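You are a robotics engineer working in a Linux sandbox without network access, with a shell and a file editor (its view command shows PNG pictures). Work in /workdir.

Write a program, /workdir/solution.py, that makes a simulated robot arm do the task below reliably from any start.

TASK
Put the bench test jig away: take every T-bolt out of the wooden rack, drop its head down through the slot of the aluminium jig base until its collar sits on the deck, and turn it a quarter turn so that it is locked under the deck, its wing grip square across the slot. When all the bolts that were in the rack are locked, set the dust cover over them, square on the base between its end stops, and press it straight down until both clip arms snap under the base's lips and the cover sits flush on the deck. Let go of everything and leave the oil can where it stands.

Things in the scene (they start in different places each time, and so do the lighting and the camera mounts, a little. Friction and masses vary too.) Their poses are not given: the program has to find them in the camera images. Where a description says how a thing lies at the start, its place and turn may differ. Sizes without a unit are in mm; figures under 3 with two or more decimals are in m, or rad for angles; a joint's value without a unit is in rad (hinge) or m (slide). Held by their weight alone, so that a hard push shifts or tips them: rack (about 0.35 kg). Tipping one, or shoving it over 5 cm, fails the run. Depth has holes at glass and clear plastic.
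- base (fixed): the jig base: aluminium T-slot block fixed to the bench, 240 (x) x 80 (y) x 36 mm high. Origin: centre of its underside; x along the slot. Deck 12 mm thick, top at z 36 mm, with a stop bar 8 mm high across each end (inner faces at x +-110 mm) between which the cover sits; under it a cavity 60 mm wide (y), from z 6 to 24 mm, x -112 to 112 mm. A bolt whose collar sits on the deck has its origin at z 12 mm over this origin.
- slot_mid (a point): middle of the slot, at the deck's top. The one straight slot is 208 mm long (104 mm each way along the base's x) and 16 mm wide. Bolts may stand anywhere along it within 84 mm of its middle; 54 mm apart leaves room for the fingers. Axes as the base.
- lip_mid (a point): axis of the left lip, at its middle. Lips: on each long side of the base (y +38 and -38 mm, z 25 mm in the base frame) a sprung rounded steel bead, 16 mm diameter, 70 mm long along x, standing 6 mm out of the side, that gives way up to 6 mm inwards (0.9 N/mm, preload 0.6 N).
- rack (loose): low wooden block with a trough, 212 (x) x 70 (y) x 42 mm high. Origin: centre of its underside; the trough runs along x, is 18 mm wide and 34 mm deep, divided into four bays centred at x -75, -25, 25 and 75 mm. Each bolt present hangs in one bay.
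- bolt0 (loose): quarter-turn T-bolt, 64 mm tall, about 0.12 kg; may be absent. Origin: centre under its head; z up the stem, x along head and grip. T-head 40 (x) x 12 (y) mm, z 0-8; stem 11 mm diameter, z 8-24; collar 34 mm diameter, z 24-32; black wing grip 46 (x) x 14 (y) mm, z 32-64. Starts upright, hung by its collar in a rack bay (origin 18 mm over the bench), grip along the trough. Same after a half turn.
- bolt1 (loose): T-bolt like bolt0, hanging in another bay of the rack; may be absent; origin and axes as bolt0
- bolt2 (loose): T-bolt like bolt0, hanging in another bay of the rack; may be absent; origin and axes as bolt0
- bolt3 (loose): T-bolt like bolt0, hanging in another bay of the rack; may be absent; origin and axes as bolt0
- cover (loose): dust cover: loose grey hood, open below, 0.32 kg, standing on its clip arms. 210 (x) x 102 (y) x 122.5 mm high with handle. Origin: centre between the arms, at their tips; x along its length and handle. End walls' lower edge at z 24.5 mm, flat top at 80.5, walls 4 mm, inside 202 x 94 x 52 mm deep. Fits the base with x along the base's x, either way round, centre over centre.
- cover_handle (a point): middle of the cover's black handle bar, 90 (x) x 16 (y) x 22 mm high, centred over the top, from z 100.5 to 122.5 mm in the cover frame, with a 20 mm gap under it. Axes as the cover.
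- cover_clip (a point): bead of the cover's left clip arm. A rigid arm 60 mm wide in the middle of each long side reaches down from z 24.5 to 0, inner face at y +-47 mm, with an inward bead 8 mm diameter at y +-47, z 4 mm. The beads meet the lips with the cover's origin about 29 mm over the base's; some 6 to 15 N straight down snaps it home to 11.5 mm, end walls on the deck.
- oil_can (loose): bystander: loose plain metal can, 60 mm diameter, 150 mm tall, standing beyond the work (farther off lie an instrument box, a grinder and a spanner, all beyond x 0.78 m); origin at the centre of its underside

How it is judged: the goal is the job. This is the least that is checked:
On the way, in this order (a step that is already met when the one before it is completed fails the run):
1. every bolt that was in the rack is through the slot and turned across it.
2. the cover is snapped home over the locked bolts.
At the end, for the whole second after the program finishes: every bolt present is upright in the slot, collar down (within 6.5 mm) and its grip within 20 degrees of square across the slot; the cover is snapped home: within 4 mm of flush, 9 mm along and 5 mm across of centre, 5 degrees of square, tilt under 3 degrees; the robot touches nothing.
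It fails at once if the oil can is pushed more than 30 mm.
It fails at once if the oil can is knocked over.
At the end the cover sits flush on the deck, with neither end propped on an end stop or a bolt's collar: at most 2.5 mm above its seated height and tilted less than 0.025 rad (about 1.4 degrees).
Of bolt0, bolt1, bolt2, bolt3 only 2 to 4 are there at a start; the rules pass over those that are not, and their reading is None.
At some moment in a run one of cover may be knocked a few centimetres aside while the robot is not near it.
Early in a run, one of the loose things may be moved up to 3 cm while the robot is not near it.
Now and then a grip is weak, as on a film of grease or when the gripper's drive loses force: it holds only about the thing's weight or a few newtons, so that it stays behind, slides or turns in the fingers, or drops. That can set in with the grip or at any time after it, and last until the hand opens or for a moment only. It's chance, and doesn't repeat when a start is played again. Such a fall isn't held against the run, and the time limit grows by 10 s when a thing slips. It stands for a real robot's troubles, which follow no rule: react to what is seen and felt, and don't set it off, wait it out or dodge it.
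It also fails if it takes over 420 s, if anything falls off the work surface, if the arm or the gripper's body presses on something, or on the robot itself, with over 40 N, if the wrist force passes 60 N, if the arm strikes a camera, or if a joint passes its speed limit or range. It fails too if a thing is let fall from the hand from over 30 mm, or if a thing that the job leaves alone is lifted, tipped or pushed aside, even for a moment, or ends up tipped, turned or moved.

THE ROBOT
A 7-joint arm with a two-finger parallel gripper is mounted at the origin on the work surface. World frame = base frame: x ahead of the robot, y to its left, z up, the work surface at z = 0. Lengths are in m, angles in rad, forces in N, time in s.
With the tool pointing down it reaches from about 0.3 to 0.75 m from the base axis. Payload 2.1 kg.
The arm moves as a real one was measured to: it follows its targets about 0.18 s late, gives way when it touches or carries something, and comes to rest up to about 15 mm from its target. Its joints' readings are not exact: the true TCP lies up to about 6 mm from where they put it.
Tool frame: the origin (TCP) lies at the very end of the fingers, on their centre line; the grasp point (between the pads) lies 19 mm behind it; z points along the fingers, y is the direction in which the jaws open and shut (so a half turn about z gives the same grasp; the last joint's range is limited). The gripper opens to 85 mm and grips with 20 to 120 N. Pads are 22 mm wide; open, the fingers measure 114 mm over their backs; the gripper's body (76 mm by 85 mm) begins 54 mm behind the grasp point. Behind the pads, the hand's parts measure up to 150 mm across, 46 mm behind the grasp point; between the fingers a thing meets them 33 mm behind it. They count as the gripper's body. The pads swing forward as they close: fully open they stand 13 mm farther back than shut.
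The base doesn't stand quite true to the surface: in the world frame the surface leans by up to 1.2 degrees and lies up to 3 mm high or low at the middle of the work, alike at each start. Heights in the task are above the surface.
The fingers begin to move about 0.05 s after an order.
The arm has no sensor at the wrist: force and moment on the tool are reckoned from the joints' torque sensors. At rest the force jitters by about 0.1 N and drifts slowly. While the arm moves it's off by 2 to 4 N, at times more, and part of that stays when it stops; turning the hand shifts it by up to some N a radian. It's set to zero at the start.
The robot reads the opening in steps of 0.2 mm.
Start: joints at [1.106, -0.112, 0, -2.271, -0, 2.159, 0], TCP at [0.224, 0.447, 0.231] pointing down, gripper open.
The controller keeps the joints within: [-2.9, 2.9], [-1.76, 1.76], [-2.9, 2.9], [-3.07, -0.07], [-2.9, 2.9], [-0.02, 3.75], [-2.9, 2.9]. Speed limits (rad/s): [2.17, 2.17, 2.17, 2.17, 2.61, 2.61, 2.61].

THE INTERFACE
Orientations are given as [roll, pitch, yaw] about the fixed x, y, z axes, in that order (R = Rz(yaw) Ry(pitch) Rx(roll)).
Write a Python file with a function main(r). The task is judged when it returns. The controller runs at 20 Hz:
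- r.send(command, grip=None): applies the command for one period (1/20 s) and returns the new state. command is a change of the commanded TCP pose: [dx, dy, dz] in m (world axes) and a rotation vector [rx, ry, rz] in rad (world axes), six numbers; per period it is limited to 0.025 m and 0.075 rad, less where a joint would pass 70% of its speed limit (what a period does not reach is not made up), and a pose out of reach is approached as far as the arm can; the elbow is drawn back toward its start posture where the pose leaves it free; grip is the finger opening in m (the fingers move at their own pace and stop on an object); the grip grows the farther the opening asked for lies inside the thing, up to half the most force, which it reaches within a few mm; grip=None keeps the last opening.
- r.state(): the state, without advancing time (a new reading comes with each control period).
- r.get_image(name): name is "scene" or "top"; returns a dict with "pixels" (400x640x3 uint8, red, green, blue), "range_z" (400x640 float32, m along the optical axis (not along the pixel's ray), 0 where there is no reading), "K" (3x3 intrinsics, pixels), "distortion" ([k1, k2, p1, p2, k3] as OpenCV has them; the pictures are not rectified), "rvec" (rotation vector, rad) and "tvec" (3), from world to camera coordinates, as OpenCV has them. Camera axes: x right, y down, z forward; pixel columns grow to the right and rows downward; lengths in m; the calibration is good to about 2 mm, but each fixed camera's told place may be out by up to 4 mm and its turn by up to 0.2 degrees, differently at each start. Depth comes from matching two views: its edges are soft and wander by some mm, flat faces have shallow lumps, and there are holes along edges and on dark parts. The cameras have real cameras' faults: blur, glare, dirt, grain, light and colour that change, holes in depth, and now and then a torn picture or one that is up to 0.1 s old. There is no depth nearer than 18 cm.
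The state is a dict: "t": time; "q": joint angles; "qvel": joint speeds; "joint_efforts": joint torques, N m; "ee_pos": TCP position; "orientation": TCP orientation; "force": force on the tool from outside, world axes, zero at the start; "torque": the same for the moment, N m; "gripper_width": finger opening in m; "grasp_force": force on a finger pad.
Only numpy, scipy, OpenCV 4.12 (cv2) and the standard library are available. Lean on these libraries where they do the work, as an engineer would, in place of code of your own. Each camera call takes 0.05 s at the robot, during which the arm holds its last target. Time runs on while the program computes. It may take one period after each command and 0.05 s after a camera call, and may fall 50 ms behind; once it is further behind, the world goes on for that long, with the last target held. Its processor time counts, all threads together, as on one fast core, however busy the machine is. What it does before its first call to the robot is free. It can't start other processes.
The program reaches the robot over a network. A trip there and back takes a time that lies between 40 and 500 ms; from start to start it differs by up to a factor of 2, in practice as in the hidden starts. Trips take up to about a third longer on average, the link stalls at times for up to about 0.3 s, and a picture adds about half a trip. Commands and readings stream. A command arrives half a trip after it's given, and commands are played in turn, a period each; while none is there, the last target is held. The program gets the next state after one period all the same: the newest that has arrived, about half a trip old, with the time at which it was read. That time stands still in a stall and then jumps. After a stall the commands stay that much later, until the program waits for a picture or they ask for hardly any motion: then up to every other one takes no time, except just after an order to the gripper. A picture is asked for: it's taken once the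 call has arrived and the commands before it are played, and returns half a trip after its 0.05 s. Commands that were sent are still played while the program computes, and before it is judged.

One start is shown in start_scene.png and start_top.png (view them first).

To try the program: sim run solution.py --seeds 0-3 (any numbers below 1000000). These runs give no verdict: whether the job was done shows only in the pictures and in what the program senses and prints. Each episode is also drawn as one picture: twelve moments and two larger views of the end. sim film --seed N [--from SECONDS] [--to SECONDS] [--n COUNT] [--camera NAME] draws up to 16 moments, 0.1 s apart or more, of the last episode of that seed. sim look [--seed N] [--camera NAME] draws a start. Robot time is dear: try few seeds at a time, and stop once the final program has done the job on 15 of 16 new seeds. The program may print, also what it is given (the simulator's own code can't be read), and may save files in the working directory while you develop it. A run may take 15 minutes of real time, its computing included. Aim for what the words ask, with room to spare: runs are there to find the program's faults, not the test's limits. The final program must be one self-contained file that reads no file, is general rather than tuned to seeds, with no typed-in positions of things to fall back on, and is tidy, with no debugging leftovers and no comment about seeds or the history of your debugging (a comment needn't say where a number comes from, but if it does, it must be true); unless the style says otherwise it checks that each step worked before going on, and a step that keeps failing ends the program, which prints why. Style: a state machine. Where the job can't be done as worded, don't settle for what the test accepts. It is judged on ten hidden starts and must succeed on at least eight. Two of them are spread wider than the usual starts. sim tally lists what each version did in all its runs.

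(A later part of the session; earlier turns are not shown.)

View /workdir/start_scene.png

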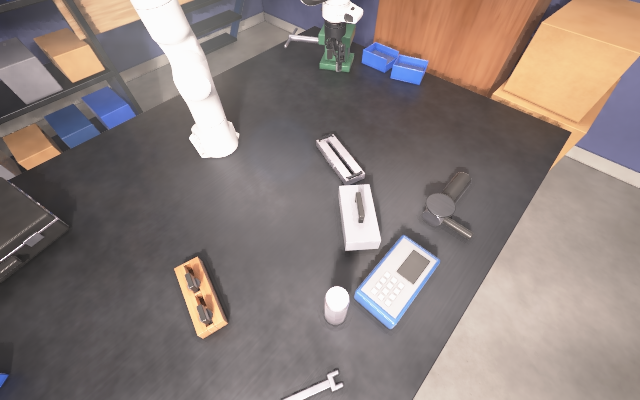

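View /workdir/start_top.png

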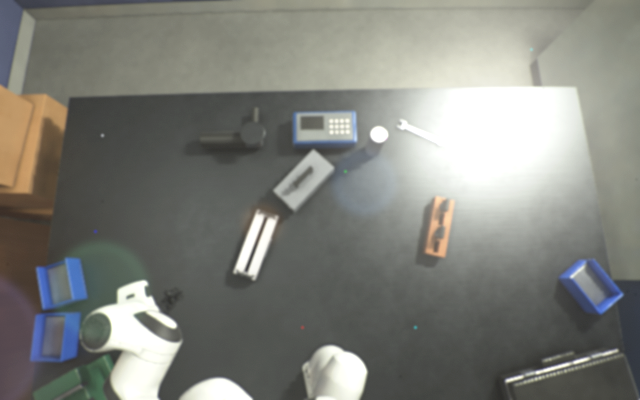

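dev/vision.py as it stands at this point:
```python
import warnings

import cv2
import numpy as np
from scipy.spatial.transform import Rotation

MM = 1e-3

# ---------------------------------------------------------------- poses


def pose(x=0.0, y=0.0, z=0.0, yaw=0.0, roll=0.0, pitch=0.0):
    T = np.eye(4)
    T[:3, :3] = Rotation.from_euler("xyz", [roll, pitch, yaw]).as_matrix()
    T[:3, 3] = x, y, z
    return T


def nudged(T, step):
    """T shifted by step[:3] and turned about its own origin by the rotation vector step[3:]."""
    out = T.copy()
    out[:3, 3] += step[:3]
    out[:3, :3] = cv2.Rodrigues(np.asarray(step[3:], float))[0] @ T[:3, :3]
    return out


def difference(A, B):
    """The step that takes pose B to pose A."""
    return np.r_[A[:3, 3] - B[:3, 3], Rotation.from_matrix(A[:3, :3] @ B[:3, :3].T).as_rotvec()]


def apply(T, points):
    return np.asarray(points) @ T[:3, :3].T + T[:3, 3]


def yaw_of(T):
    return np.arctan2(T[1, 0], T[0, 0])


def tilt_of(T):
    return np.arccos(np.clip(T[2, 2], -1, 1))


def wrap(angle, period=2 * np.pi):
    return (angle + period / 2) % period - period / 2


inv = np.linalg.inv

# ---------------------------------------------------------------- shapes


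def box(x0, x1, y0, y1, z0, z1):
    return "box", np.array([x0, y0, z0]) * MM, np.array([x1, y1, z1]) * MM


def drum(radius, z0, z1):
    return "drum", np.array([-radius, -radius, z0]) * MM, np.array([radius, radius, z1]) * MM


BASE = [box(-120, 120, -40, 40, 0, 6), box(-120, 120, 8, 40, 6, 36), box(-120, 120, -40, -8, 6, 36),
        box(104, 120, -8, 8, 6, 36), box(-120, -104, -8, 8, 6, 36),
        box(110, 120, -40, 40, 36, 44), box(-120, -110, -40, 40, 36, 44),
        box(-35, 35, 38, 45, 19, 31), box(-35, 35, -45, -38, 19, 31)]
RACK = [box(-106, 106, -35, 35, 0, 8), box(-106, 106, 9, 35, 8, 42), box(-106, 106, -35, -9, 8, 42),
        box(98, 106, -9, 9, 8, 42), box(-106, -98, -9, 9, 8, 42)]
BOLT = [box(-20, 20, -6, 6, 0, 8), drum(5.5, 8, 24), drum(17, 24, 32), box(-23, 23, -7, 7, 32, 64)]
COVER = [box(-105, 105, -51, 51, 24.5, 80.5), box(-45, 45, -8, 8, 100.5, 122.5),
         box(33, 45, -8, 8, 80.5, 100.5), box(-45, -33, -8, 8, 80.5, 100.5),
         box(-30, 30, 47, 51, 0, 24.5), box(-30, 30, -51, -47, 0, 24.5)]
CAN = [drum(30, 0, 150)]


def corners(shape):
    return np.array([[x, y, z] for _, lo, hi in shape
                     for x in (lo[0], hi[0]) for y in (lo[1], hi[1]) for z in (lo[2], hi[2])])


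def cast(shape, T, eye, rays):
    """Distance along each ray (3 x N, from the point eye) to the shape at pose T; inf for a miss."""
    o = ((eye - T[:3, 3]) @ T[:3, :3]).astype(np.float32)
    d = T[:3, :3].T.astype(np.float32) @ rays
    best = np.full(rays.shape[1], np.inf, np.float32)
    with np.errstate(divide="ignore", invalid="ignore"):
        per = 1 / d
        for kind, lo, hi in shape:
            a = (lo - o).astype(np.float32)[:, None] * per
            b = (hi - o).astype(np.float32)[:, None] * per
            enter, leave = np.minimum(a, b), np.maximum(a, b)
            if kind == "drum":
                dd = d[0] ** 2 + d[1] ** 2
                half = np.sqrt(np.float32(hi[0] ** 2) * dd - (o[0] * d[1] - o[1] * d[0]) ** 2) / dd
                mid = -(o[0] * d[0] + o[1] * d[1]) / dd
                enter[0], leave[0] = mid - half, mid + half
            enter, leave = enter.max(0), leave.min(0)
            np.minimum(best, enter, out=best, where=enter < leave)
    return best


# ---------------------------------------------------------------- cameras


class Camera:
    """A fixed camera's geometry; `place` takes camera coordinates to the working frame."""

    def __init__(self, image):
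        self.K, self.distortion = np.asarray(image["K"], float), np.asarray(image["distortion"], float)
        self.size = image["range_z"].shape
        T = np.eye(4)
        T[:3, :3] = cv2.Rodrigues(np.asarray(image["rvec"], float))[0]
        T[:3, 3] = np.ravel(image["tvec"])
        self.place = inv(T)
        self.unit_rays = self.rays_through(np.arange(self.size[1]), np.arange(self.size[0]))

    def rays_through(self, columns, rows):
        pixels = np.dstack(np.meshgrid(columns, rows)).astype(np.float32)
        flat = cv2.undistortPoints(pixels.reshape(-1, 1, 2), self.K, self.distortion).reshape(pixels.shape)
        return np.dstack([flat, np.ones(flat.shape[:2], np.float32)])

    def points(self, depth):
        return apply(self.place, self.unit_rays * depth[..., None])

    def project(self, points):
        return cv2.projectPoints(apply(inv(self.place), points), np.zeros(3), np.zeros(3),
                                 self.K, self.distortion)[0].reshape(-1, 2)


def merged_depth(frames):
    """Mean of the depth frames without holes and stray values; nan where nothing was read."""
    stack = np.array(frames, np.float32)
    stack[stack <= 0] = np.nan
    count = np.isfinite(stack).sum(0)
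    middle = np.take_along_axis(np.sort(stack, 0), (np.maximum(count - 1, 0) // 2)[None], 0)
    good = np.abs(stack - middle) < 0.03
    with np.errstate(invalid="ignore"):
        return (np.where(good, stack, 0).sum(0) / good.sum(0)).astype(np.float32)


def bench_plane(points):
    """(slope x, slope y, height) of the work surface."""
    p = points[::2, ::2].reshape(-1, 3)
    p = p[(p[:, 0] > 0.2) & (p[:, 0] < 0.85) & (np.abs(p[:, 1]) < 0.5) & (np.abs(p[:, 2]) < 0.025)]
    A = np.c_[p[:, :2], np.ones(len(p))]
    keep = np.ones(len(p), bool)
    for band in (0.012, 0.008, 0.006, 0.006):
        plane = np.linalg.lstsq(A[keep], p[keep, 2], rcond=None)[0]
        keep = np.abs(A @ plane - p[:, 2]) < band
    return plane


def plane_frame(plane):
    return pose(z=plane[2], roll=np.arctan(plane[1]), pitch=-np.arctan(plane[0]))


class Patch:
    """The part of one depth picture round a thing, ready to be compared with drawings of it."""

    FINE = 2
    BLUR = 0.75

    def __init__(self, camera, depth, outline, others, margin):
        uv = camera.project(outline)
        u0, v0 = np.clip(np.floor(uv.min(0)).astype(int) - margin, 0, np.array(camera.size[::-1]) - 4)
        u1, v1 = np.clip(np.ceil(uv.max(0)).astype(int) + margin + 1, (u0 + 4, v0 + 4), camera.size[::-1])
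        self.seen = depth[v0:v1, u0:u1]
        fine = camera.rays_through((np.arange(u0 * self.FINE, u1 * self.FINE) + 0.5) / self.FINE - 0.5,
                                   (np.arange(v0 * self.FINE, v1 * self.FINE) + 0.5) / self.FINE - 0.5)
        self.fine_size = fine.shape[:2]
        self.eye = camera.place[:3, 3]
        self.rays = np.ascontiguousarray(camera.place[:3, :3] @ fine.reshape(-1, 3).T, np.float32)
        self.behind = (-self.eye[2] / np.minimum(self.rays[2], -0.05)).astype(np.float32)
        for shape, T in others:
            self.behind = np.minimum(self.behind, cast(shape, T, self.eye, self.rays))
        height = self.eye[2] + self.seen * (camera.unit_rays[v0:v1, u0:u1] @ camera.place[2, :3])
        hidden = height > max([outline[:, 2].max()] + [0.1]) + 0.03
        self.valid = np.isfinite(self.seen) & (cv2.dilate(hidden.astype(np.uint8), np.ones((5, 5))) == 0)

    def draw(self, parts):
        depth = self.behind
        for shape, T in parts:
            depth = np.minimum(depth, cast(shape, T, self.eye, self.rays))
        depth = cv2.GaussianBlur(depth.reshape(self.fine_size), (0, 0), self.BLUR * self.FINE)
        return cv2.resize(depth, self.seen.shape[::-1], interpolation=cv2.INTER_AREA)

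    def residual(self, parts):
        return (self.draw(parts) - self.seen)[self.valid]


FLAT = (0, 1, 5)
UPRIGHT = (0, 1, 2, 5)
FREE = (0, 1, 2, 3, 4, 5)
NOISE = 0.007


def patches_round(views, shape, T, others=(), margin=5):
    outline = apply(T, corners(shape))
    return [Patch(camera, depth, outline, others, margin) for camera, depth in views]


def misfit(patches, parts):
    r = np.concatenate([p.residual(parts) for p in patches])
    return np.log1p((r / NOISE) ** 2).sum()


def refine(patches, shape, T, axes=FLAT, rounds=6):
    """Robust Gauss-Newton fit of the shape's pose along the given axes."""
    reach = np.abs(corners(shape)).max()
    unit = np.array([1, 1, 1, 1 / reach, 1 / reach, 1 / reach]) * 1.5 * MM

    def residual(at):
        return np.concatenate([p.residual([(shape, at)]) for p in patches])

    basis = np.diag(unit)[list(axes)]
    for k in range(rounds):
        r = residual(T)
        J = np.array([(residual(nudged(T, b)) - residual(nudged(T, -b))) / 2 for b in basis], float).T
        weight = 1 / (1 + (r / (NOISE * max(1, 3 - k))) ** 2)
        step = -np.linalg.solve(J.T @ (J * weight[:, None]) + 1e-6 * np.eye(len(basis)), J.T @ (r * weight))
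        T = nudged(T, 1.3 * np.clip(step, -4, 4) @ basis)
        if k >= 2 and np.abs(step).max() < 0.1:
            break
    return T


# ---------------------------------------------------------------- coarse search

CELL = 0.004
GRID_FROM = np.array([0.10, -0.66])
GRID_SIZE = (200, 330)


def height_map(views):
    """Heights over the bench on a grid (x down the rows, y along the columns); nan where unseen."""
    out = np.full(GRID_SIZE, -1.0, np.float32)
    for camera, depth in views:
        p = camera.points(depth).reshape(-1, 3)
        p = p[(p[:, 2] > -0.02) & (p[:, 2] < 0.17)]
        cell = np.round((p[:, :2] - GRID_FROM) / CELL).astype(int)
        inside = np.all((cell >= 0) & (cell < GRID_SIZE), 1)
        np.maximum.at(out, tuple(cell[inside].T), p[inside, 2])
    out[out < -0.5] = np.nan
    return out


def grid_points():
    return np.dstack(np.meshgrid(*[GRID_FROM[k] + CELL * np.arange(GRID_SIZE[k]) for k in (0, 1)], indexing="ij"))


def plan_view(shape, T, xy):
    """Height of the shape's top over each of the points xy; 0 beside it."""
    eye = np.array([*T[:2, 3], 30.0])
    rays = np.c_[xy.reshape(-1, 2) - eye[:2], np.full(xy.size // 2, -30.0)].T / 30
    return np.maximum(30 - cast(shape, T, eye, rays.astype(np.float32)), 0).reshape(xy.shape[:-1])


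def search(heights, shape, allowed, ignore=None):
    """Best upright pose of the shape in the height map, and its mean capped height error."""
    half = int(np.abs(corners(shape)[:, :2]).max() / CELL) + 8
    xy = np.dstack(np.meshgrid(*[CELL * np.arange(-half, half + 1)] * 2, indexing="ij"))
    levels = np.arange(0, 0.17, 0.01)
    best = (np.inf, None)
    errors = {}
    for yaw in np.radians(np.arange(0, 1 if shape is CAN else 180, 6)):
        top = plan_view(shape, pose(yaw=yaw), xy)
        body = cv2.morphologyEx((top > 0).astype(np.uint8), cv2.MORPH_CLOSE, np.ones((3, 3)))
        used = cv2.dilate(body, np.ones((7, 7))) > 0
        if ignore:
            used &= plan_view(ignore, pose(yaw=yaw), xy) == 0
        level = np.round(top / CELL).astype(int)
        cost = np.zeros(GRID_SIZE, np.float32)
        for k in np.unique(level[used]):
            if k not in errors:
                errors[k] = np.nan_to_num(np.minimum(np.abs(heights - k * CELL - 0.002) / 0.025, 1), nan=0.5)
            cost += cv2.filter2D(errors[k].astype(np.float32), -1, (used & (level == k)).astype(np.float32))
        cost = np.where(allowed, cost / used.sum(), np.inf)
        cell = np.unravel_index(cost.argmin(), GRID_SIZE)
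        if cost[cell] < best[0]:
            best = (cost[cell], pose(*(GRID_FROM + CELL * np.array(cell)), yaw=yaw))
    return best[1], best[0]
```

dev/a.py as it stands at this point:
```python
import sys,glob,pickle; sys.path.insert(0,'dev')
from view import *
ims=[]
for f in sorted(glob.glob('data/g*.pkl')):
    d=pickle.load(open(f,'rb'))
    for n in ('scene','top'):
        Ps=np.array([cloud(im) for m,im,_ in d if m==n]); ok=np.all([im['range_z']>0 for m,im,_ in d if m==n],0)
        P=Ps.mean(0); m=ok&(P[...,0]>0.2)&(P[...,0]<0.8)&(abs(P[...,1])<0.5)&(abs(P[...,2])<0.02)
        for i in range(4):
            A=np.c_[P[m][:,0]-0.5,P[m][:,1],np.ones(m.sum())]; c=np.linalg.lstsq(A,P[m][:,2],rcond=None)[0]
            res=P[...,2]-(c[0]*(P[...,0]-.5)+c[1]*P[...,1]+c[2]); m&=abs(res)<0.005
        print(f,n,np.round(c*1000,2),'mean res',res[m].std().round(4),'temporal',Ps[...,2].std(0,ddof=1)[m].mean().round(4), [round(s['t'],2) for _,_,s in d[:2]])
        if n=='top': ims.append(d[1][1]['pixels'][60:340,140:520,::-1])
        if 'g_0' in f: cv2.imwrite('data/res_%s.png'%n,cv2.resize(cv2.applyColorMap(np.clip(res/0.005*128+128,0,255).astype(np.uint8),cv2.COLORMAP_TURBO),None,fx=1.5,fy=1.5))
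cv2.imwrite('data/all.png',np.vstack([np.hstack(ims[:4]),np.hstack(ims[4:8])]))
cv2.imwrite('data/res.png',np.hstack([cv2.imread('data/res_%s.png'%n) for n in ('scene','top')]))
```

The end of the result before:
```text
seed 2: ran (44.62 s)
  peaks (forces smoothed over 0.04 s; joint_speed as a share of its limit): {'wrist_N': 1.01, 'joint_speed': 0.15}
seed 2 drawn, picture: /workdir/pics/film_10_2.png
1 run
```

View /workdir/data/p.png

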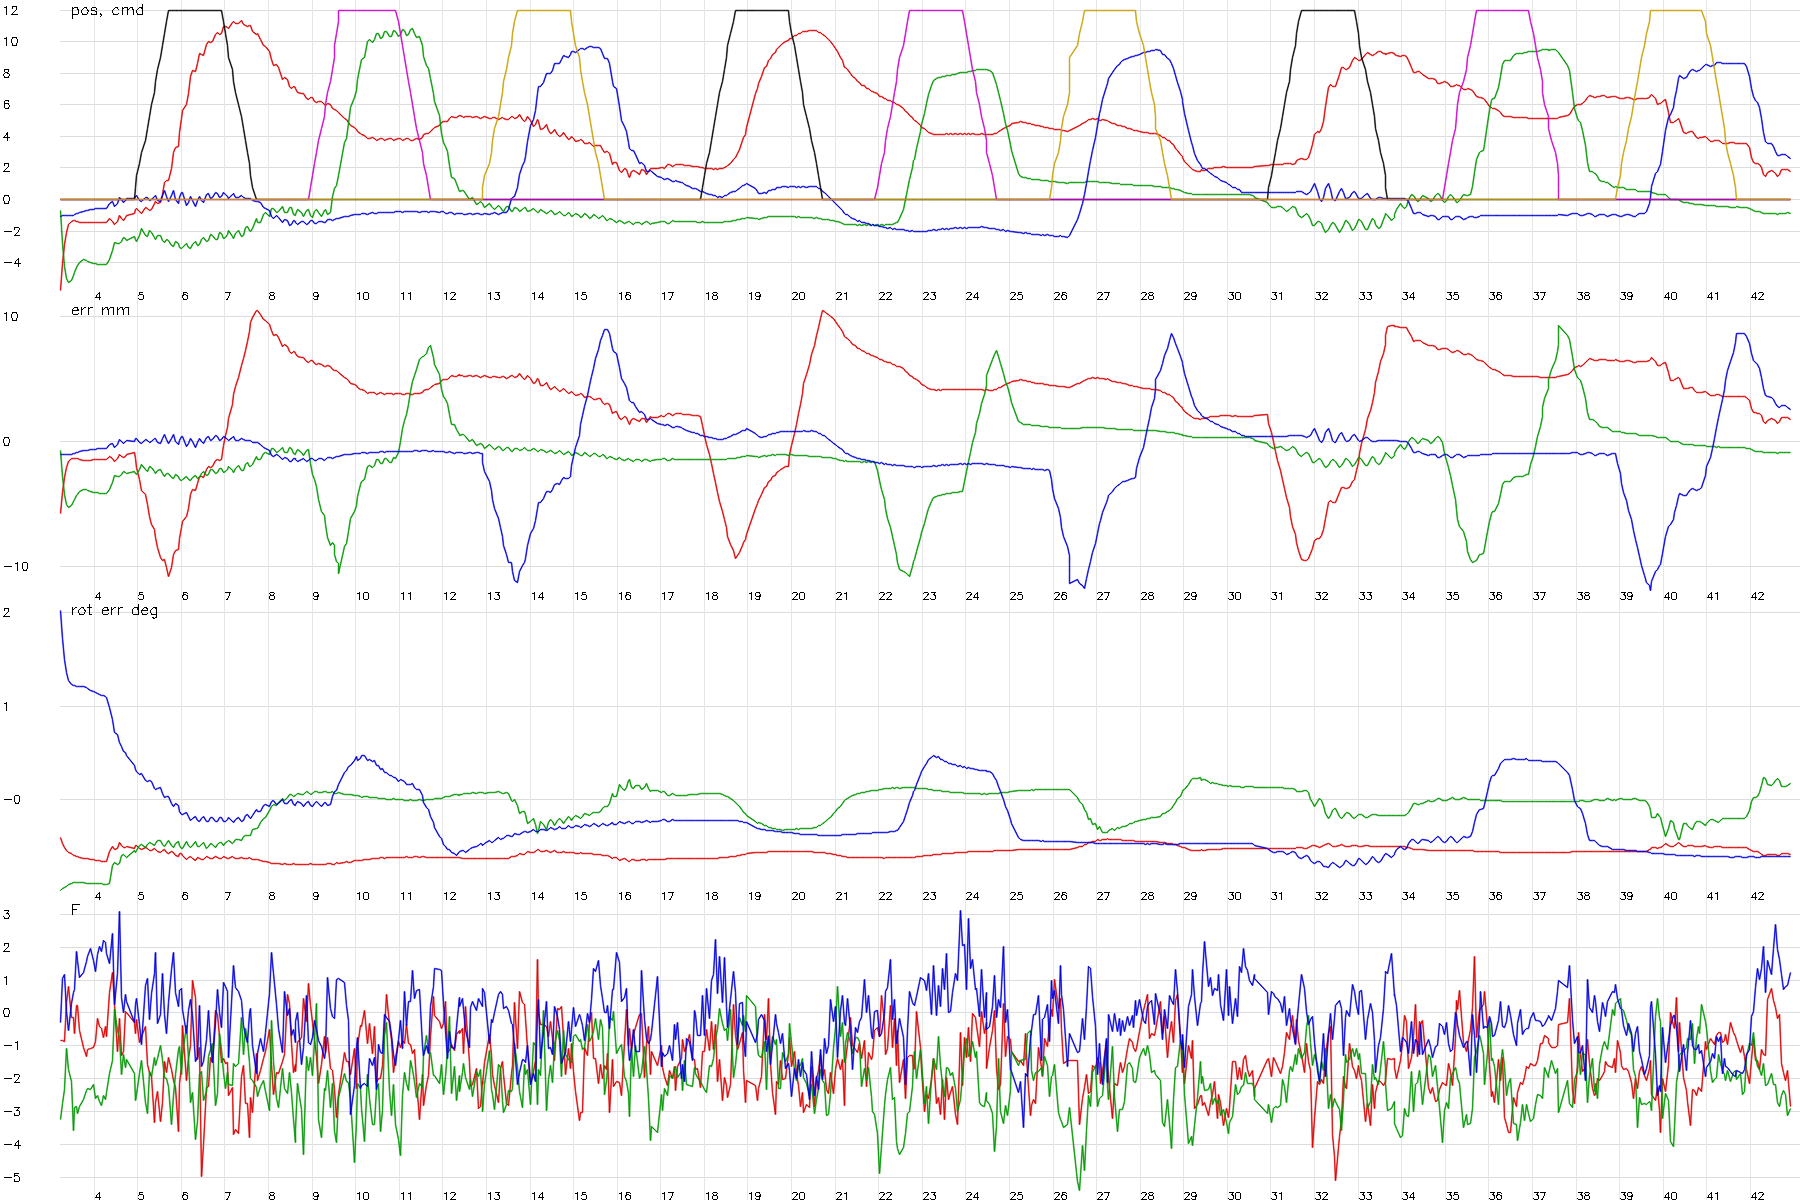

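```bash
cd /workdir; cat > dev/e.py <<'E'
import sys,pickle; sys.path.insert(0,'dev')
from vision import *
np.set_printoptions(precision=2,suppress=True,linewidth=150)
DH=[(0,.333,0),(0,0,-1),(0,.316,1),(.0825,0,1),(-.0825,.384,-1),(0,0,1),(.088,0,1)]
def fk(q,L):
    T=np.eye(4); ax=[]
    for (a,d,al),th in zip(DH,q):
        T=T@pose(a,0,0,0,al*np.pi/2)@pose(0,0,d,th); ax.append((T[:3,2],T[:3,3]))
    T=T@pose(z=L)
    return T,np.array([np.r_[np.cross(z,T[:3,3]-p),z] for z,p in ax]).T
log,pics,B,W=pickle.load(open('data/exp1.pkl','rb'))
s=log[-1][2]; T,_=fk(s['q'],0); print((inv(T)@np.r_[s['ee_pos'],1])*1000)
L=(inv(T)@np.r_[s['ee_pos'],1])[2]
for tt in (40.5,43.3,46,47.2,49,50.6,52):
    _,c,s=min(log,key=lambda l:abs(l[2]['t']-tt))
    M=pose(*s['ee_pos'],s['orientation'][2],s['orientation'][0],s['orientation'][1]); e=difference(M,c)
    _,J=fk(s['q'],L); _,Jf=fk(s['q'],.107)
    print(tt,'F',s['force'],s['torque'],'e',e*1000)
    for kx in ([400]*3+[15]*3,):
        C=J@inv(Jf.T@np.diag(kx)@Jf+np.diag([40,30,50,25,35,25,10]))@J.T
        print('    pred',inv(C)@e)
print(C[:,:3]*1000)
E
python3 dev/e.py
```

```text
[   0.    -0.   280.4 1000. ]
40.5 F [-3.22  0.76  0.65] [0.08 0.08 0.07] e [ 1.23 -0.15 12.41  1.65  6.67 13.78]
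    pred [ 1.93 -0.67  8.34  0.63  1.72  0.29]
43.3 F [-10.28   2.68  17.05] [0.62 1.85 0.03] e [ 1.37  0.03 25.78  4.46  4.1  10.  ]
    pred [ 0.57 -0.42 16.99  1.22  2.06  0.24]
46 F [-10.88  -0.83  16.97] [-0.09  2.23 -0.05] e [-10.93  -3.81  25.91   4.55   3.98   6.39]
    pred [-9.75 -0.76 17.77  1.25 -0.69  0.34]
47.2 F [-13.58  -2.15  16.31] [-0.4   2.96 -0.06] e [-16.92  -5.78  26.06   1.2    4.97   4.69]
    pred [-14.69  -0.49  18.2    0.77  -1.86   0.35]
49 F [-11.04   0.57  17.28] [ 0.41  2.37 -0.07] e [-0.38 -0.57 25.85  1.23  5.05  4.23]
    pred [-0.76  0.06 17.14  0.69  1.85  0.07]
50.6 F [-6.37  2.55 22.46] [ 1.15  0.84 -0.12] e [10.77  3.03 25.57  0.   -4.34  2.85]
    pred [ 6.28  1.07 15.89  0.52  3.18 -0.09]
52 F [-3.75  2.13 11.86] [ 0.88  0.23 -0.09] e [10.88  2.99  6.3   0.05 -6.35  2.47]
    pred [ 7.22  0.52  3.16  0.22  1.95 -0.07]
[[ 2.67 -0.05  0.74]
 [-0.05  2.55 -0.3 ]
 [ 0.74 -0.3   1.82]
 [-1.31  2.63 -0.88]
 [-5.34  1.25 -2.28]
 [ 0.34  0.65  0.02]]
```

```bash
cd /workdir; cat >> dev/e.py <<'E'
print('---')
from scipy.optimize import least_squares
D=[]
for _,c,s in log:
    if 42.9<s['t']<50.8:
        M=pose(*s['ee_pos'],s['orientation'][2],s['orientation'][0],s['orientation'][1]); D.append((difference(M,c),s))
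D=D[::6]
for Lk in (.107,.2,.2804):
    JJ=[(fk(s['q'],L)[1],fk(s['q'],Lk)[1]) for e,s in D]
    def res(p):
        o=[]
        for (e,s),(J,Jf) in zip(D,JJ):
            K=Jf.T@np.diag([p[0]]*3+[p[1]]*3)@Jf+p[2]*np.diag([40,30,50,25,35,25,10])
            o.append(K@np.linalg.pinv(J)@e-J[:3].T@(s['force']-[-2.5,.5,0]))
        return np.array(o)
    print(Lk,res([400,15,1]).mean(0),res([400,15,1]).std(0))
    f=least_squares(lambda p:res(p).ravel(),[400,15,1],x_scale=[100,10,1]); print('   ',f.x,res(f.x).mean(0),res(f.x).std(0))
k=[s for _,c,s in log if 40<s['t']<41]; e0=np.mean([s['joint_efforts'] for s in k],0)
for e,s in D[::4]: print(s['joint_efforts']-e0, fk(s['q'],L)[1][:3].T@(s['force']-[-2.5,.5,0]))
E
python3 dev/e.py | sed -n '/---/,$p'
```

```text
---
0.107 [ 1.04  0.16  1.43  0.94  0.21 -0.08 -0.2 ] [0.73 1.51 0.58 1.04 0.23 0.4  0.14]
    [373.96 -22.49   0.98] [0.88 0.39 1.27 0.88 0.37 0.05 0.02] [0.75 1.6  0.65 1.02 0.24 0.48 0.1 ]
0.2 [ 1.06  0.28  1.41  0.78  0.14 -0.19 -0.2 ] [0.71 1.27 0.57 1.22 0.11 0.25 0.14]
    [378.23 -35.19   0.97] [0.82 0.42 1.17 0.82 0.36 0.03 0.09] [0.76 1.39 0.66 1.17 0.13 0.34 0.11]
0.2804 [ 1.07  0.41  1.39  0.62  0.09 -0.32 -0.2 ] [0.7  1.07 0.58 1.41 0.06 0.32 0.14]
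    [377.26 -50.61   0.97] [ 0.75  0.48  1.06  0.73  0.37 -0.03  0.18] [0.77 1.24 0.69 1.32 0.07 0.33 0.12]
[ 0.64  5.45  0.94 -2.71 -0.42  0.51 -0.08] [-0.51 -7.16 -0.68  2.02 -0.09 -0.63  0.  ]
[ 1.39  5.37  1.65 -2.11 -0.53  0.47 -0.06] [-1.08 -7.47 -1.31  2.46 -0.17 -0.43 -0.  ]
[ 4.2   5.37  4.18  0.4  -0.54  0.57 -0.14] [-3.41 -6.51 -3.9   1.43 -0.51 -0.85 -0.  ]
[ 4.13  5.45  4.05  0.31 -0.42  0.49 -0.24] [-3.82 -6.33 -4.36  0.79 -0.57 -1.22 -0.  ]
[ 1.93  5.98  2.19 -2.52 -0.41  0.3  -0.35] [-1.76 -7.28 -2.07  1.89 -0.27 -0.75 -0.  ]
[ 0.51  6.78  0.68 -4.95 -0.43 -0.17 -0.46] [-0.23 -9.78 -0.36  4.2  -0.05  0.08 -0.  ]
```

```bash
cd /workdir; python3 - <<'E'
s=open('dev/vision.py').read()
s=s.replace('import warnings\n\n','')
s=s[:s.index('def search(')]
s=s.replace('box(110, 120, -40, 40, 36, 44), box(-120, -110, -40, 40, 36, 44),','box(110, 118, -32, 32, 36, 44), box(-118, -110, -32, 32, 36, 44),')
s=s.replace('''CAN = [drum(30, 0, 150)]
''','''CAN = [drum(30, 0, 150)]
FINGERS = [box(-18, 18, -30, 30, -25, 4), box(-24, 24, -66, 66, -120, -25)]
''')
s=s.replace("def __init__(self, camera, depth, outline, others, margin):","def __init__(self, camera, depth, outline, others, margin, screens):")
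s=s.replace('''        self.valid = np''','''        for shape, T in screens:
            hidden |= np.isfinite(cast(shape, T, self.eye, self.rays)).reshape(self.fine_size)[::self.FINE, ::self.FINE]
        self.valid = np''')
s=s.replace("others=(), margin=5):","others=(), margin=5, screens=()):").replace("others, margin) for","others, margin, screens) for")
s=s.replace('''def refine(''','''def support(patches, shape, T):
    """Share of the pixels on the shape, drawn at T, whose depth bears it out."""
    agree = count = 0
    for p in patches:
        drawn = p.draw([(shape, T)])
        relief = p.draw([]) - drawn
        on = p.valid & (relief > 0.010)
        agree += (np.abs(drawn - p.seen)[on] < 0.3 * relief[on] + 0.003).sum()
        count += on.sum()
    return agree / (count + 3)


def refine(''')
s+='''class Template:
    """Plan views of an upright shape at all turns, for finding it in a height map."""

    def __init__(self, shape, turns=30, ignore=None):
        half = int(np.abs(corners(shape)[:, :2]).max() / CELL) + 8
        xy = np.dstack(np.meshgrid(*[CELL * np.arange(-half, half + 1)] * 2, indexing="ij"))
        self.turns = []
        for yaw in np.arange(turns) * np.pi / turns:
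            top = plan_view(shape, pose(yaw=yaw), xy)
            used = cv2.dilate((top > 0).astype(np.uint8), np.ones((7, 7))) > 0
            if ignore:
                used &= plan_view(ignore, pose(yaw=yaw), xy) == 0
            level = np.round(top / CELL).astype(int)
            self.turns.append((yaw, {k: (used & (level == k)).astype(np.float32) / np.float32(used.sum())
                                     for k in np.unique(level[used])}))

    def search(self, heights, allowed):
        """The best pose among the allowed cells, and its mean height error on a scale of 0 to 1."""
        errors = {}
        best = (None, np.inf)
        for yaw, masks in self.turns:
            cost = np.where(allowed, 0, np.inf)
            for k, mask in masks.items():
                if k not in errors:
                    error = np.minimum(np.abs(heights - float(k) * CELL - 0.002) / 0.025, 1)
                    errors[k] = np.nan_to_num(error, nan=0.5)
                cost += cv2.filter2D(errors[k], -1, mask)
            cell = np.unravel_index(cost.argmin(), GRID_SIZE)
            if cost[cell] < best[1]:
                best = (pose(*GRID[cell], yaw=yaw), cost[cell])
        return best
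'''
s=s.replace('''def grid_points():
    return np.dstack(np.meshgrid(*[GRID_FROM[k] + CELL * np.arange(GRID_SIZE[k]) for k in (0, 1)], indexing="ij"))


''','')
s=s.replace("GRID_SIZE = (200, 330)\n",'''GRID_SIZE = (200, 330)
GRID = GRID_FROM + CELL * np.dstack(np.indices(GRID_SIZE))
''')
open('dev/p1.py','w').write(s)
E
cat > dev/p2.py <<'E'


# ---------------------------------------------------------------- the scene

BAYS = (-0.075, -0.025, 0.025, 0.075)
BOLT_IN_RACK = 0.018
BOLT_IN_SLOT = 0.012
COVER_SEATED = 0.0115


class Fault(Exception):
    """A step did not work."""


class Scene:
    """What the cameras know, in a frame whose plane z = 0 is the bench."""

    def __init__(self, robot):
        self.robot = robot
        self.templates = {"base": Template(BASE), "cover": Template(COVER), "can": Template(CAN, 1),
                          "rack": Template(RACK, ignore=[box(-102, 102, -18, 18, 0, 50)])}
        self.shapes = {"base": BASE, "rack": RACK, "cover": COVER, "can": CAN}
        self.cameras = {}
        self.poses = {}
        self.bolts = []
        self.bolt_count = None
        self.bench = np.eye(4)
        self.clutter = None

    def look(self, frames):
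        depths = {"scene": [], "top": []}
        for _ in range(frames):
            for name in depths:
                image = self.robot.get_image(name)
                depths[name].append(image["range_z"])
                if name not in self.cameras:
                    self.cameras[name] = Camera(image)
        return [(self.cameras[name], merged_depth(depths[name])) for name in depths]

    def parts(self, without=None):
        return [(self.shapes[name], T) for name, T in self.poses.items() if name != without]

    def calibrate(self):
        """Level both cameras on the bench, find the base, and make the cameras agree about it."""
        self.cameras, self.poses = {}, {}
        views = self.look(5)
        planes = [bench_plane(camera.points(depth)) for camera, depth in views]
        self.bench = plane_frame(np.mean(planes, 0))
        for (camera, _), plane in zip(views, planes):
            camera.place = inv(self.bench) @ camera.place
            eye = camera.place[:3, 3].copy()
            camera.place = inv(plane_frame(plane)) @ self.bench @ camera.place
            camera.place[:2, 3] = eye[:2]
        heights = height_map(views)
        for name in ("cover", "can"):
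            self.poses[name] = self.templates[name].search(heights, self.vacant(name))[0]
        pairs = []
        for order in (("base", "rack"), ("rack", "base")):
            total = 0
            for name in order:
                self.poses[name], cost = self.templates[name].search(heights, self.vacant(name))
                total += cost
            pairs.append((total, {name: self.poses.pop(name) for name in order}))
        self.poses.update(min(pairs, key=lambda pair: pair[0])[1])
        base = self.poses["base"]
        fits = [refine(patches_round([view], BASE, base, self.parts("base")), BASE, base, rounds=8) for view in views]
        middle = (fits[0][:3, 3] + fits[1][:3, 3]) / 2
        if np.linalg.norm(fits[0][:3, 3] - middle) > 0.01:
            raise Fault("the cameras disagree about the base")
        for (camera, _), fit in zip(views, fits):
            camera.place[:3, 3] += middle - fit[:3, 3]
        base = pose(*middle, yaw=wrap(yaw_of(base), np.pi))
        patches = patches_round(views, BASE, base, self.parts("base"))
        self.poses["base"] = refine(patches, BASE, base)
        if support(patches, BASE, self.poses["base"]) < 0.6:
            raise Fault("the base is not to be seen")
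        self.update(views)
        if len(self.bolts) < 2:
            raise Fault("fewer than two bolts are to be seen")
        self.bolt_count = len(self.bolts)
        self.clutter = cv2.dilate((self.unexplained(height_map(views)) > 0).astype(np.uint8), np.ones((5, 5))) > 0
        self.clutter &= (GRID[..., 0] > 0.76) | (np.abs(GRID[..., 1]) > 0.55) | (GRID[..., 0] < 0.16)

    def vacant(self, name):
        """The cells in which the middle of the named thing could lie."""
        cells = (GRID[..., 0] > 0.2) & (GRID[..., 0] < (0.88 if name == "can" else 0.8))
        for other, T in self.poses.items():
            if other != name and not (name == "cover" and other in ("base", "rack")):
                size = corners(self.shapes[other])[:, :2].max(0) + 0.015
                cells &= np.any(np.abs((GRID - T[:2, 3]) @ T[:2, :2]) > size, -1)
        return cells

    def rack_with_bolts(self, views, rack):
        """The rack and the bolts that hang in its bays, as one shape; and those bays."""
        full = []
        for x in BAYS:
            T = rack @ pose(x, 0, BOLT_IN_RACK)
            if support(patches_round(views, BOLT, T, self.parts("rack") + [(RACK, rack)]), BOLT, T) > 0.45:
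                full.append(x)
        shape = list(RACK)
        for x in full:
            shift = np.array([x, 0, BOLT_IN_RACK])
            shape += [(kind, lo + shift, hi + shift) for kind, lo, hi in BOLT[2:]]
        return shape, full

    def locate(self, name, views, heights):
        """Fit a loose thing, starting both from a fresh search and from where it last was."""
        starts = [self.templates[name].search(heights, self.vacant(name))[0], self.poses[name]]
        fits = []
        for T in starts:
            shape = self.shapes[name]
            patches = patches_round(views, shape, T, self.parts(name), margin=8)
            T = refine(patches, shape, T, (0, 1) if name == "can" else FLAT)
            if name == "rack":
                shape = self.rack_with_bolts(views, T)[0]
                T = refine(patches, shape, T)
            if name == "cover":
                T = refine(patches, shape, T, FREE, rounds=8)
            if support(patches, shape, T) > 0.5:
                fits.append((misfit(patches, []) - misfit(patches, [(shape, T)]), T))
        if not fits:
            raise Fault(f"the {name} is not to be seen")
        return max(fits, key=lambda fit: fit[0])[1]

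    def update(self, views):
        heights = height_map(views)
        for name in ("cover", "rack", "can"):
            self.poses[name] = self.locate(name, views, heights)
        rack = self.poses["rack"]
        guesses = [rack @ pose(x, 0, BOLT_IN_RACK) for x in self.rack_with_bolts(views, rack)[1]]
        guesses += [T for T in self.bolts if self.in_slot(T)]
        self.bolts = []
        for k, T in enumerate(guesses):
            others = self.parts() + [(BOLT, other) for other in self.bolts + guesses[k + 1:]]
            T = self.confirm_bolt(patches_round(views, BOLT, T, others), T)
            if T is not None:
                self.bolts.append(T)
        while self.bolt_count and len(self.bolts) < self.bolt_count:
            self.bolts.append(self.find_stray(views, heights))

    def confirm_bolt(self, patches, T):
        """The pose of a bolt that is expected upright near T, or None if there is none."""
        if self.in_slot(T):
            starts = [T @ pose(yaw=turn) for turn in np.arange(4) * np.pi / 4]
            T = min((refine(patches, BOLT, start) for start in starts), key=lambda fit: misfit(patches, [(BOLT, fit)]))
        free = refine(patches, BOLT, T, FREE, rounds=10)
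        off = difference(free, T)
        if np.linalg.norm(off[3:]) > 0.25 or abs(off[2]) > 0.005 or np.linalg.norm(apply(free, [0, 0, 0.05]) - apply(T, [0, 0, 0.05])) > 0.006:
            T = free
        return T if support(patches, BOLT, T) > 0.7 else None

    def model_heights(self, parts):
        top = np.zeros(GRID_SIZE, np.float32)
        for shape, T in parts:
            near = np.linalg.norm(GRID - T[:2, 3], axis=-1) < 0.18
            top[near] = np.maximum(top[near], plan_view(shape, T, GRID[near]))
        return top

    def unexplained(self, heights):
        """By how much the height map stands above everything known."""
        known = cv2.dilate(self.model_heights(self.parts() + [(BOLT, T) for T in self.bolts]), np.ones((3, 3)))
        excess = np.nan_to_num(heights - known)
        solid = cv2.morphologyEx((excess > 0.009).astype(np.uint8), cv2.MORPH_OPEN, np.ones((2, 2)))
        return excess * solid

    def find_stray(self, views, heights):
        """Find a bolt that lies anywhere and anyhow."""
        excess = self.unexplained(heights) * ~self.clutter
        others = self.parts() + [(BOLT, T) for T in self.bolts]
        mass = cv2.GaussianBlur(np.minimum(excess, 0.025), (0, 0), 4)
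        turns = [pose(yaw=yaw) @ pose(roll=roll) @ pose(yaw=spin)
                 for yaw in np.radians(np.arange(0, 360, 30)) for roll in np.radians([0, 40, 70, 90, 110, 180])
                 for spin in np.radians([0, 45, 90, 135] if 0 < roll < np.pi else [0])]
        found = []
        for _ in range(4):
            cell = np.unravel_index(mass.argmax(), GRID_SIZE)
            if mass[cell] < 0.002:
                break
            distance = np.linalg.norm(GRID - GRID[cell], axis=-1)
            mass[distance < 0.05] = 0
            blob = (distance < 0.04) & (excess > 0)
            centre, top = GRID[blob].mean(0), np.percentile(heights[blob], 90)
            room = [box(-40, 40, -40, 40, -60, 10)]
            patches = patches_round(views, room, pose(*centre, top), others, margin=2)
            starts = []
            for R in turns:
                T = pose(*centre) @ R @ pose(z=-0.035)
                T[2, 3] += top - apply(T, BOLT_HULL)[:, 2].max()
                starts.append(T)
            starts.sort(key=lambda T: misfit(patches, [(BOLT, T)]))
            fits = [refine(patches, BOLT_CENTRED, T @ pose(z=0.035), FREE, rounds=10) @ pose(z=-0.035) for T in starts[:10]]
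            T = min(fits, key=lambda fit: misfit(patches, [(BOLT, fit)]))
            if support(patches, BOLT, T) > 0.6:
                found.append((misfit(patches, []) - misfit(patches, [(BOLT, T)]), T))
        if not found:
            raise Fault("a bolt is missing")
        return max(found, key=lambda fit: fit[0])[1]

    def on_base(self, T):
        return inv(self.poses["base"]) @ T

    def in_slot(self, T):
        x, y, z = self.on_base(T)[:3, 3]
        return abs(x) < 0.1 and abs(y) < 0.008 and abs(z - BOLT_IN_SLOT) < 0.005 and tilt_of(T) < 0.2

    def locked(self, T):
        """Through the slot, square across it, and clear of where the cover's end walls come down."""
        local = self.on_base(T)
        return (self.in_slot(T) and abs(wrap(yaw_of(local) - np.pi / 2, np.pi)) < np.radians(12)
                and abs(local[0, 3]) < 0.079)

    def cover_error(self, T):
        """The cover's offset from its seat (x, y, z, roll, pitch, yaw), in the base's frame."""
        local = self.on_base(T)
        if local[0, 0] < 0:
            local = local @ pose(yaw=np.pi)
        return difference(local, pose(z=COVER_SEATED))

    def cover_home(self):
        limits = [0.006, 0.005, 0.0025, 0.02, 0.016, 0.06]
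        return np.all(np.abs(self.cover_error(self.poses["cover"])) < limits)

    def skyline(self, a, b, radius, without=None):
        """Height of the tallest known thing within radius of the straight way from a to b."""
        top = self.model_heights(self.parts(without) + [(BOLT, T) for T in self.bolts])
        way = b[:2] - a[:2]
        along = np.clip((GRID - a[:2]) @ way / (way @ way + 1e-9), 0, 1)
        return top[np.linalg.norm(GRID - a[:2] - along[..., None] * way, axis=-1) < radius].max(initial=0)


BOLT_CENTRED = [(kind, lo - (0, 0, 0.035), hi - (0, 0, 0.035)) for kind, lo, hi in BOLT]
BOLT_HULL = np.r_[corners([BOLT[0], BOLT[3]]),
                  [[0.017 * np.cos(a), 0.017 * np.sin(a), z] for a in np.arange(12) * np.pi / 6 for z in (0.024, 0.032)]]
E
python3 - <<'E'
s=open('/workdir/dev/p1.py').read()
s=s.replace("""                dd = d[0] ** 2 + d[1] ** 2
                half = np.sqrt(np.float32(hi[0] ** 2) * dd - (o[0] * d[1] - o[1] * d[0]) ** 2) / dd
                mid = -(o[0] * d[0] + o[1] * d[1]) / dd
""","""                x, y, _ = (o - (lo + hi) / 2).astype(np.float32)
                dd = d[0] ** 2 + d[1] ** 2
                half = np.sqrt(np.float32((hi[0] - lo[0]) ** 2 / 4) * dd - (x * d[1] - y * d[0]) ** 2) / dd
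                mid = -(x * d[0] + y * d[1]) / dd
""")
open('/workdir/dev/p1.py','w').write(s)
E
cat > dev/t1.py <<'E'
import sys,glob,pickle,time
exec(open('dev/p1.py').read()+open('dev/p2.py').read())
cv2.setNumThreads(1)
np.set_printoptions(precision=1,suppress=True,linewidth=150)
class R:
    def __init__(s,d): s.d={n:[im for m,im,_ in d if m==n] for n in ('scene','top')}; s.k=0
    def get_image(s,n): s.k+=1; return s.d[n][(s.k//2)%len(s.d[n])]
_cb=Scene.confirm_bolt
def cb(self,p,T):
    f=refine(p,BOLT,T,FREE,10); d=difference(f,T); print('    bolt',round(support(p,BOLT,T),2),round(support(p,BOLT,f),2),(apply(f,[0,0,.05])-apply(T,[0,0,.05]))*1000,np.degrees(d[3:])); return _cb(self,p,T)
Scene.confirm_bolt=cb
for f in sorted(glob.glob('data/g*.pkl')):
    sc=Scene(R(pickle.load(open(f,'rb')))); t0=time.process_time(); sc.calibrate()
    v=sc.look(3); rack=sc.poses['rack']
    print(f,round(time.process_time()-t0,2),sc.bolt_count,'cover',sc.poses['cover'][2,3]*1000,np.degrees(tilt_of(sc.poses['cover'])),[round(support(patches_round(v,BOLT,rack@pose(x,0,.018),sc.parts()),BOLT,rack@pose(x,0,.018)),2) for x in BAYS], (sc.unexplained(height_map(v))*~sc.clutter>0).sum())
E
OMP_NUM_THREADS=1 python3 dev/t1.py | sed 's/np.float64//g'
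```

```text
    bolt 0.84 0.91 [ 3.3  1.2 -2.2] [-3.5  7.   6.5]
    bolt 0.91 0.94 [-1.4 -0.  -0.7] [-1.9  0.7 -0.2]
    bolt 0.89 0.92 [-0.4  0.7 -1.6] [0.2 1.8 2. ]
data/g_0_868.pkl 3.27 3 cover -0.6675357168160497 0.2675530303946978 [(0.8), (0.87), (0.04), (0.9)] 21
    bolt 0.9 0.95 [-0.9 -0.1 -0.8] [3.1 1.3 1. ]
    bolt 0.86 0.94 [ 1.4  0.6 -3.3] [0.2 3.7 1.5]
    bolt 0.85 0.94 [-1.8  0.1 -2.9] [-0.7 -3.   0.5]
    bolt 0.87 0.94 [-0.2 -0.8 -2.9] [0.9 0.9 1.4]
data/g_1_867.pkl 3.41 4 cover 0.008374479106184567 0.3511744215278805 [(0.86), (0.81), (0.84), (0.84)] 14
    bolt 0.88 0.9 [ 0.1  1.3 -2. ] [ 0.6 -7.9 -2.4]
    bolt 0.85 0.91 [-1.4 -0.4 -1.8] [ 3.6 -2.3 -1.5]
    bolt 0.89 0.93 [-0.5  0.9 -2.1] [-0.8 -2.5 -0.3]
data/g_4_1701.pkl 3.37 3 cover -1.1111014607398284 0.22612675860031278 [(0.04), (0.89), (0.8), (0.87)] 9
    bolt 0.92 0.96 [ 1.4 -1.2 -1.3] [ 4.5  1.6 -1.1]
    bolt 0.88 0.92 [-0.4  0.3 -2.3] [ 2.1  2.6 -0.5]
data/g_5_1702.pkl 3.25 2 cover -0.3657550806061946 0.2620769665747778 [(0.89), (0.85), (0.07), (0.02)] 21
    bolt 0.91 0.92 [ 1.3 -0.6 -1.4] [-2.6 -1.4  0.5]
    bolt 0.9 0.91 [ 2.3 -1.5 -1.9] [ 6.   6.7 -2.9]
    bolt 0.89 0.92 [ 0.8 -0.5 -2.1] [-2.3 -4.2 -1.7]
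data/g_6_1703.pkl 3.29 3 cover -0.6380809741009345 0.695543874770117 [(0.08), (0.86), (0.8), (0.83)] 12
    bolt 0.85 0.87 [ 3.   0.1 -1.7] [ 0.  11.  -0.7]
    bolt 0.87 0.9 [-2.4  0.9 -2.8] [-1.3 -4.9 -2.7]
    bolt 0.88 0.92 [ 0.4 -0.1 -2.8] [-2.   7.   1.9]
    bolt 0.79 0.89 [ 2.5 -0.2 -3. ] [-0.6 -7.3 -2.2]
data/g_7_1705.pkl 3.38 4 cover -0.24859413303252823 0.11401575431348188 [(0.84), (0.82), (0.82), (0.76)] 9
    bolt 0.86 0.91 [-2.1  0.8 -0.7] [-2.7 -5.7  0.9]
    bolt 0.84 0.91 [ 0.9  0.2 -1.8] [ -2.4 -10.5  -2.2]
data/g_8_2900.pkl 3.18 2 cover -0.8356047552330569 0.49710632890315626 [(0.04), (0.86), (0.13), (0.84)] 26
    bolt 0.87 0.88 [ 0.  -0.3  0.7] [-0.7 -1.  -2.6]
    bolt 0.89 0.92 [-1.6  0.7 -1.6] [-2.6 -3.5  0.6]
    bolt 0.88 0.91 [3.3 0.5 0.1] [-2.  12.4  1.6]
data/g_9_2903.pkl 3.42 3 cover -0.48342716007237435 0.28194814462294254 [(0.88), (0.8), (0.77), (0.08)] 32
```

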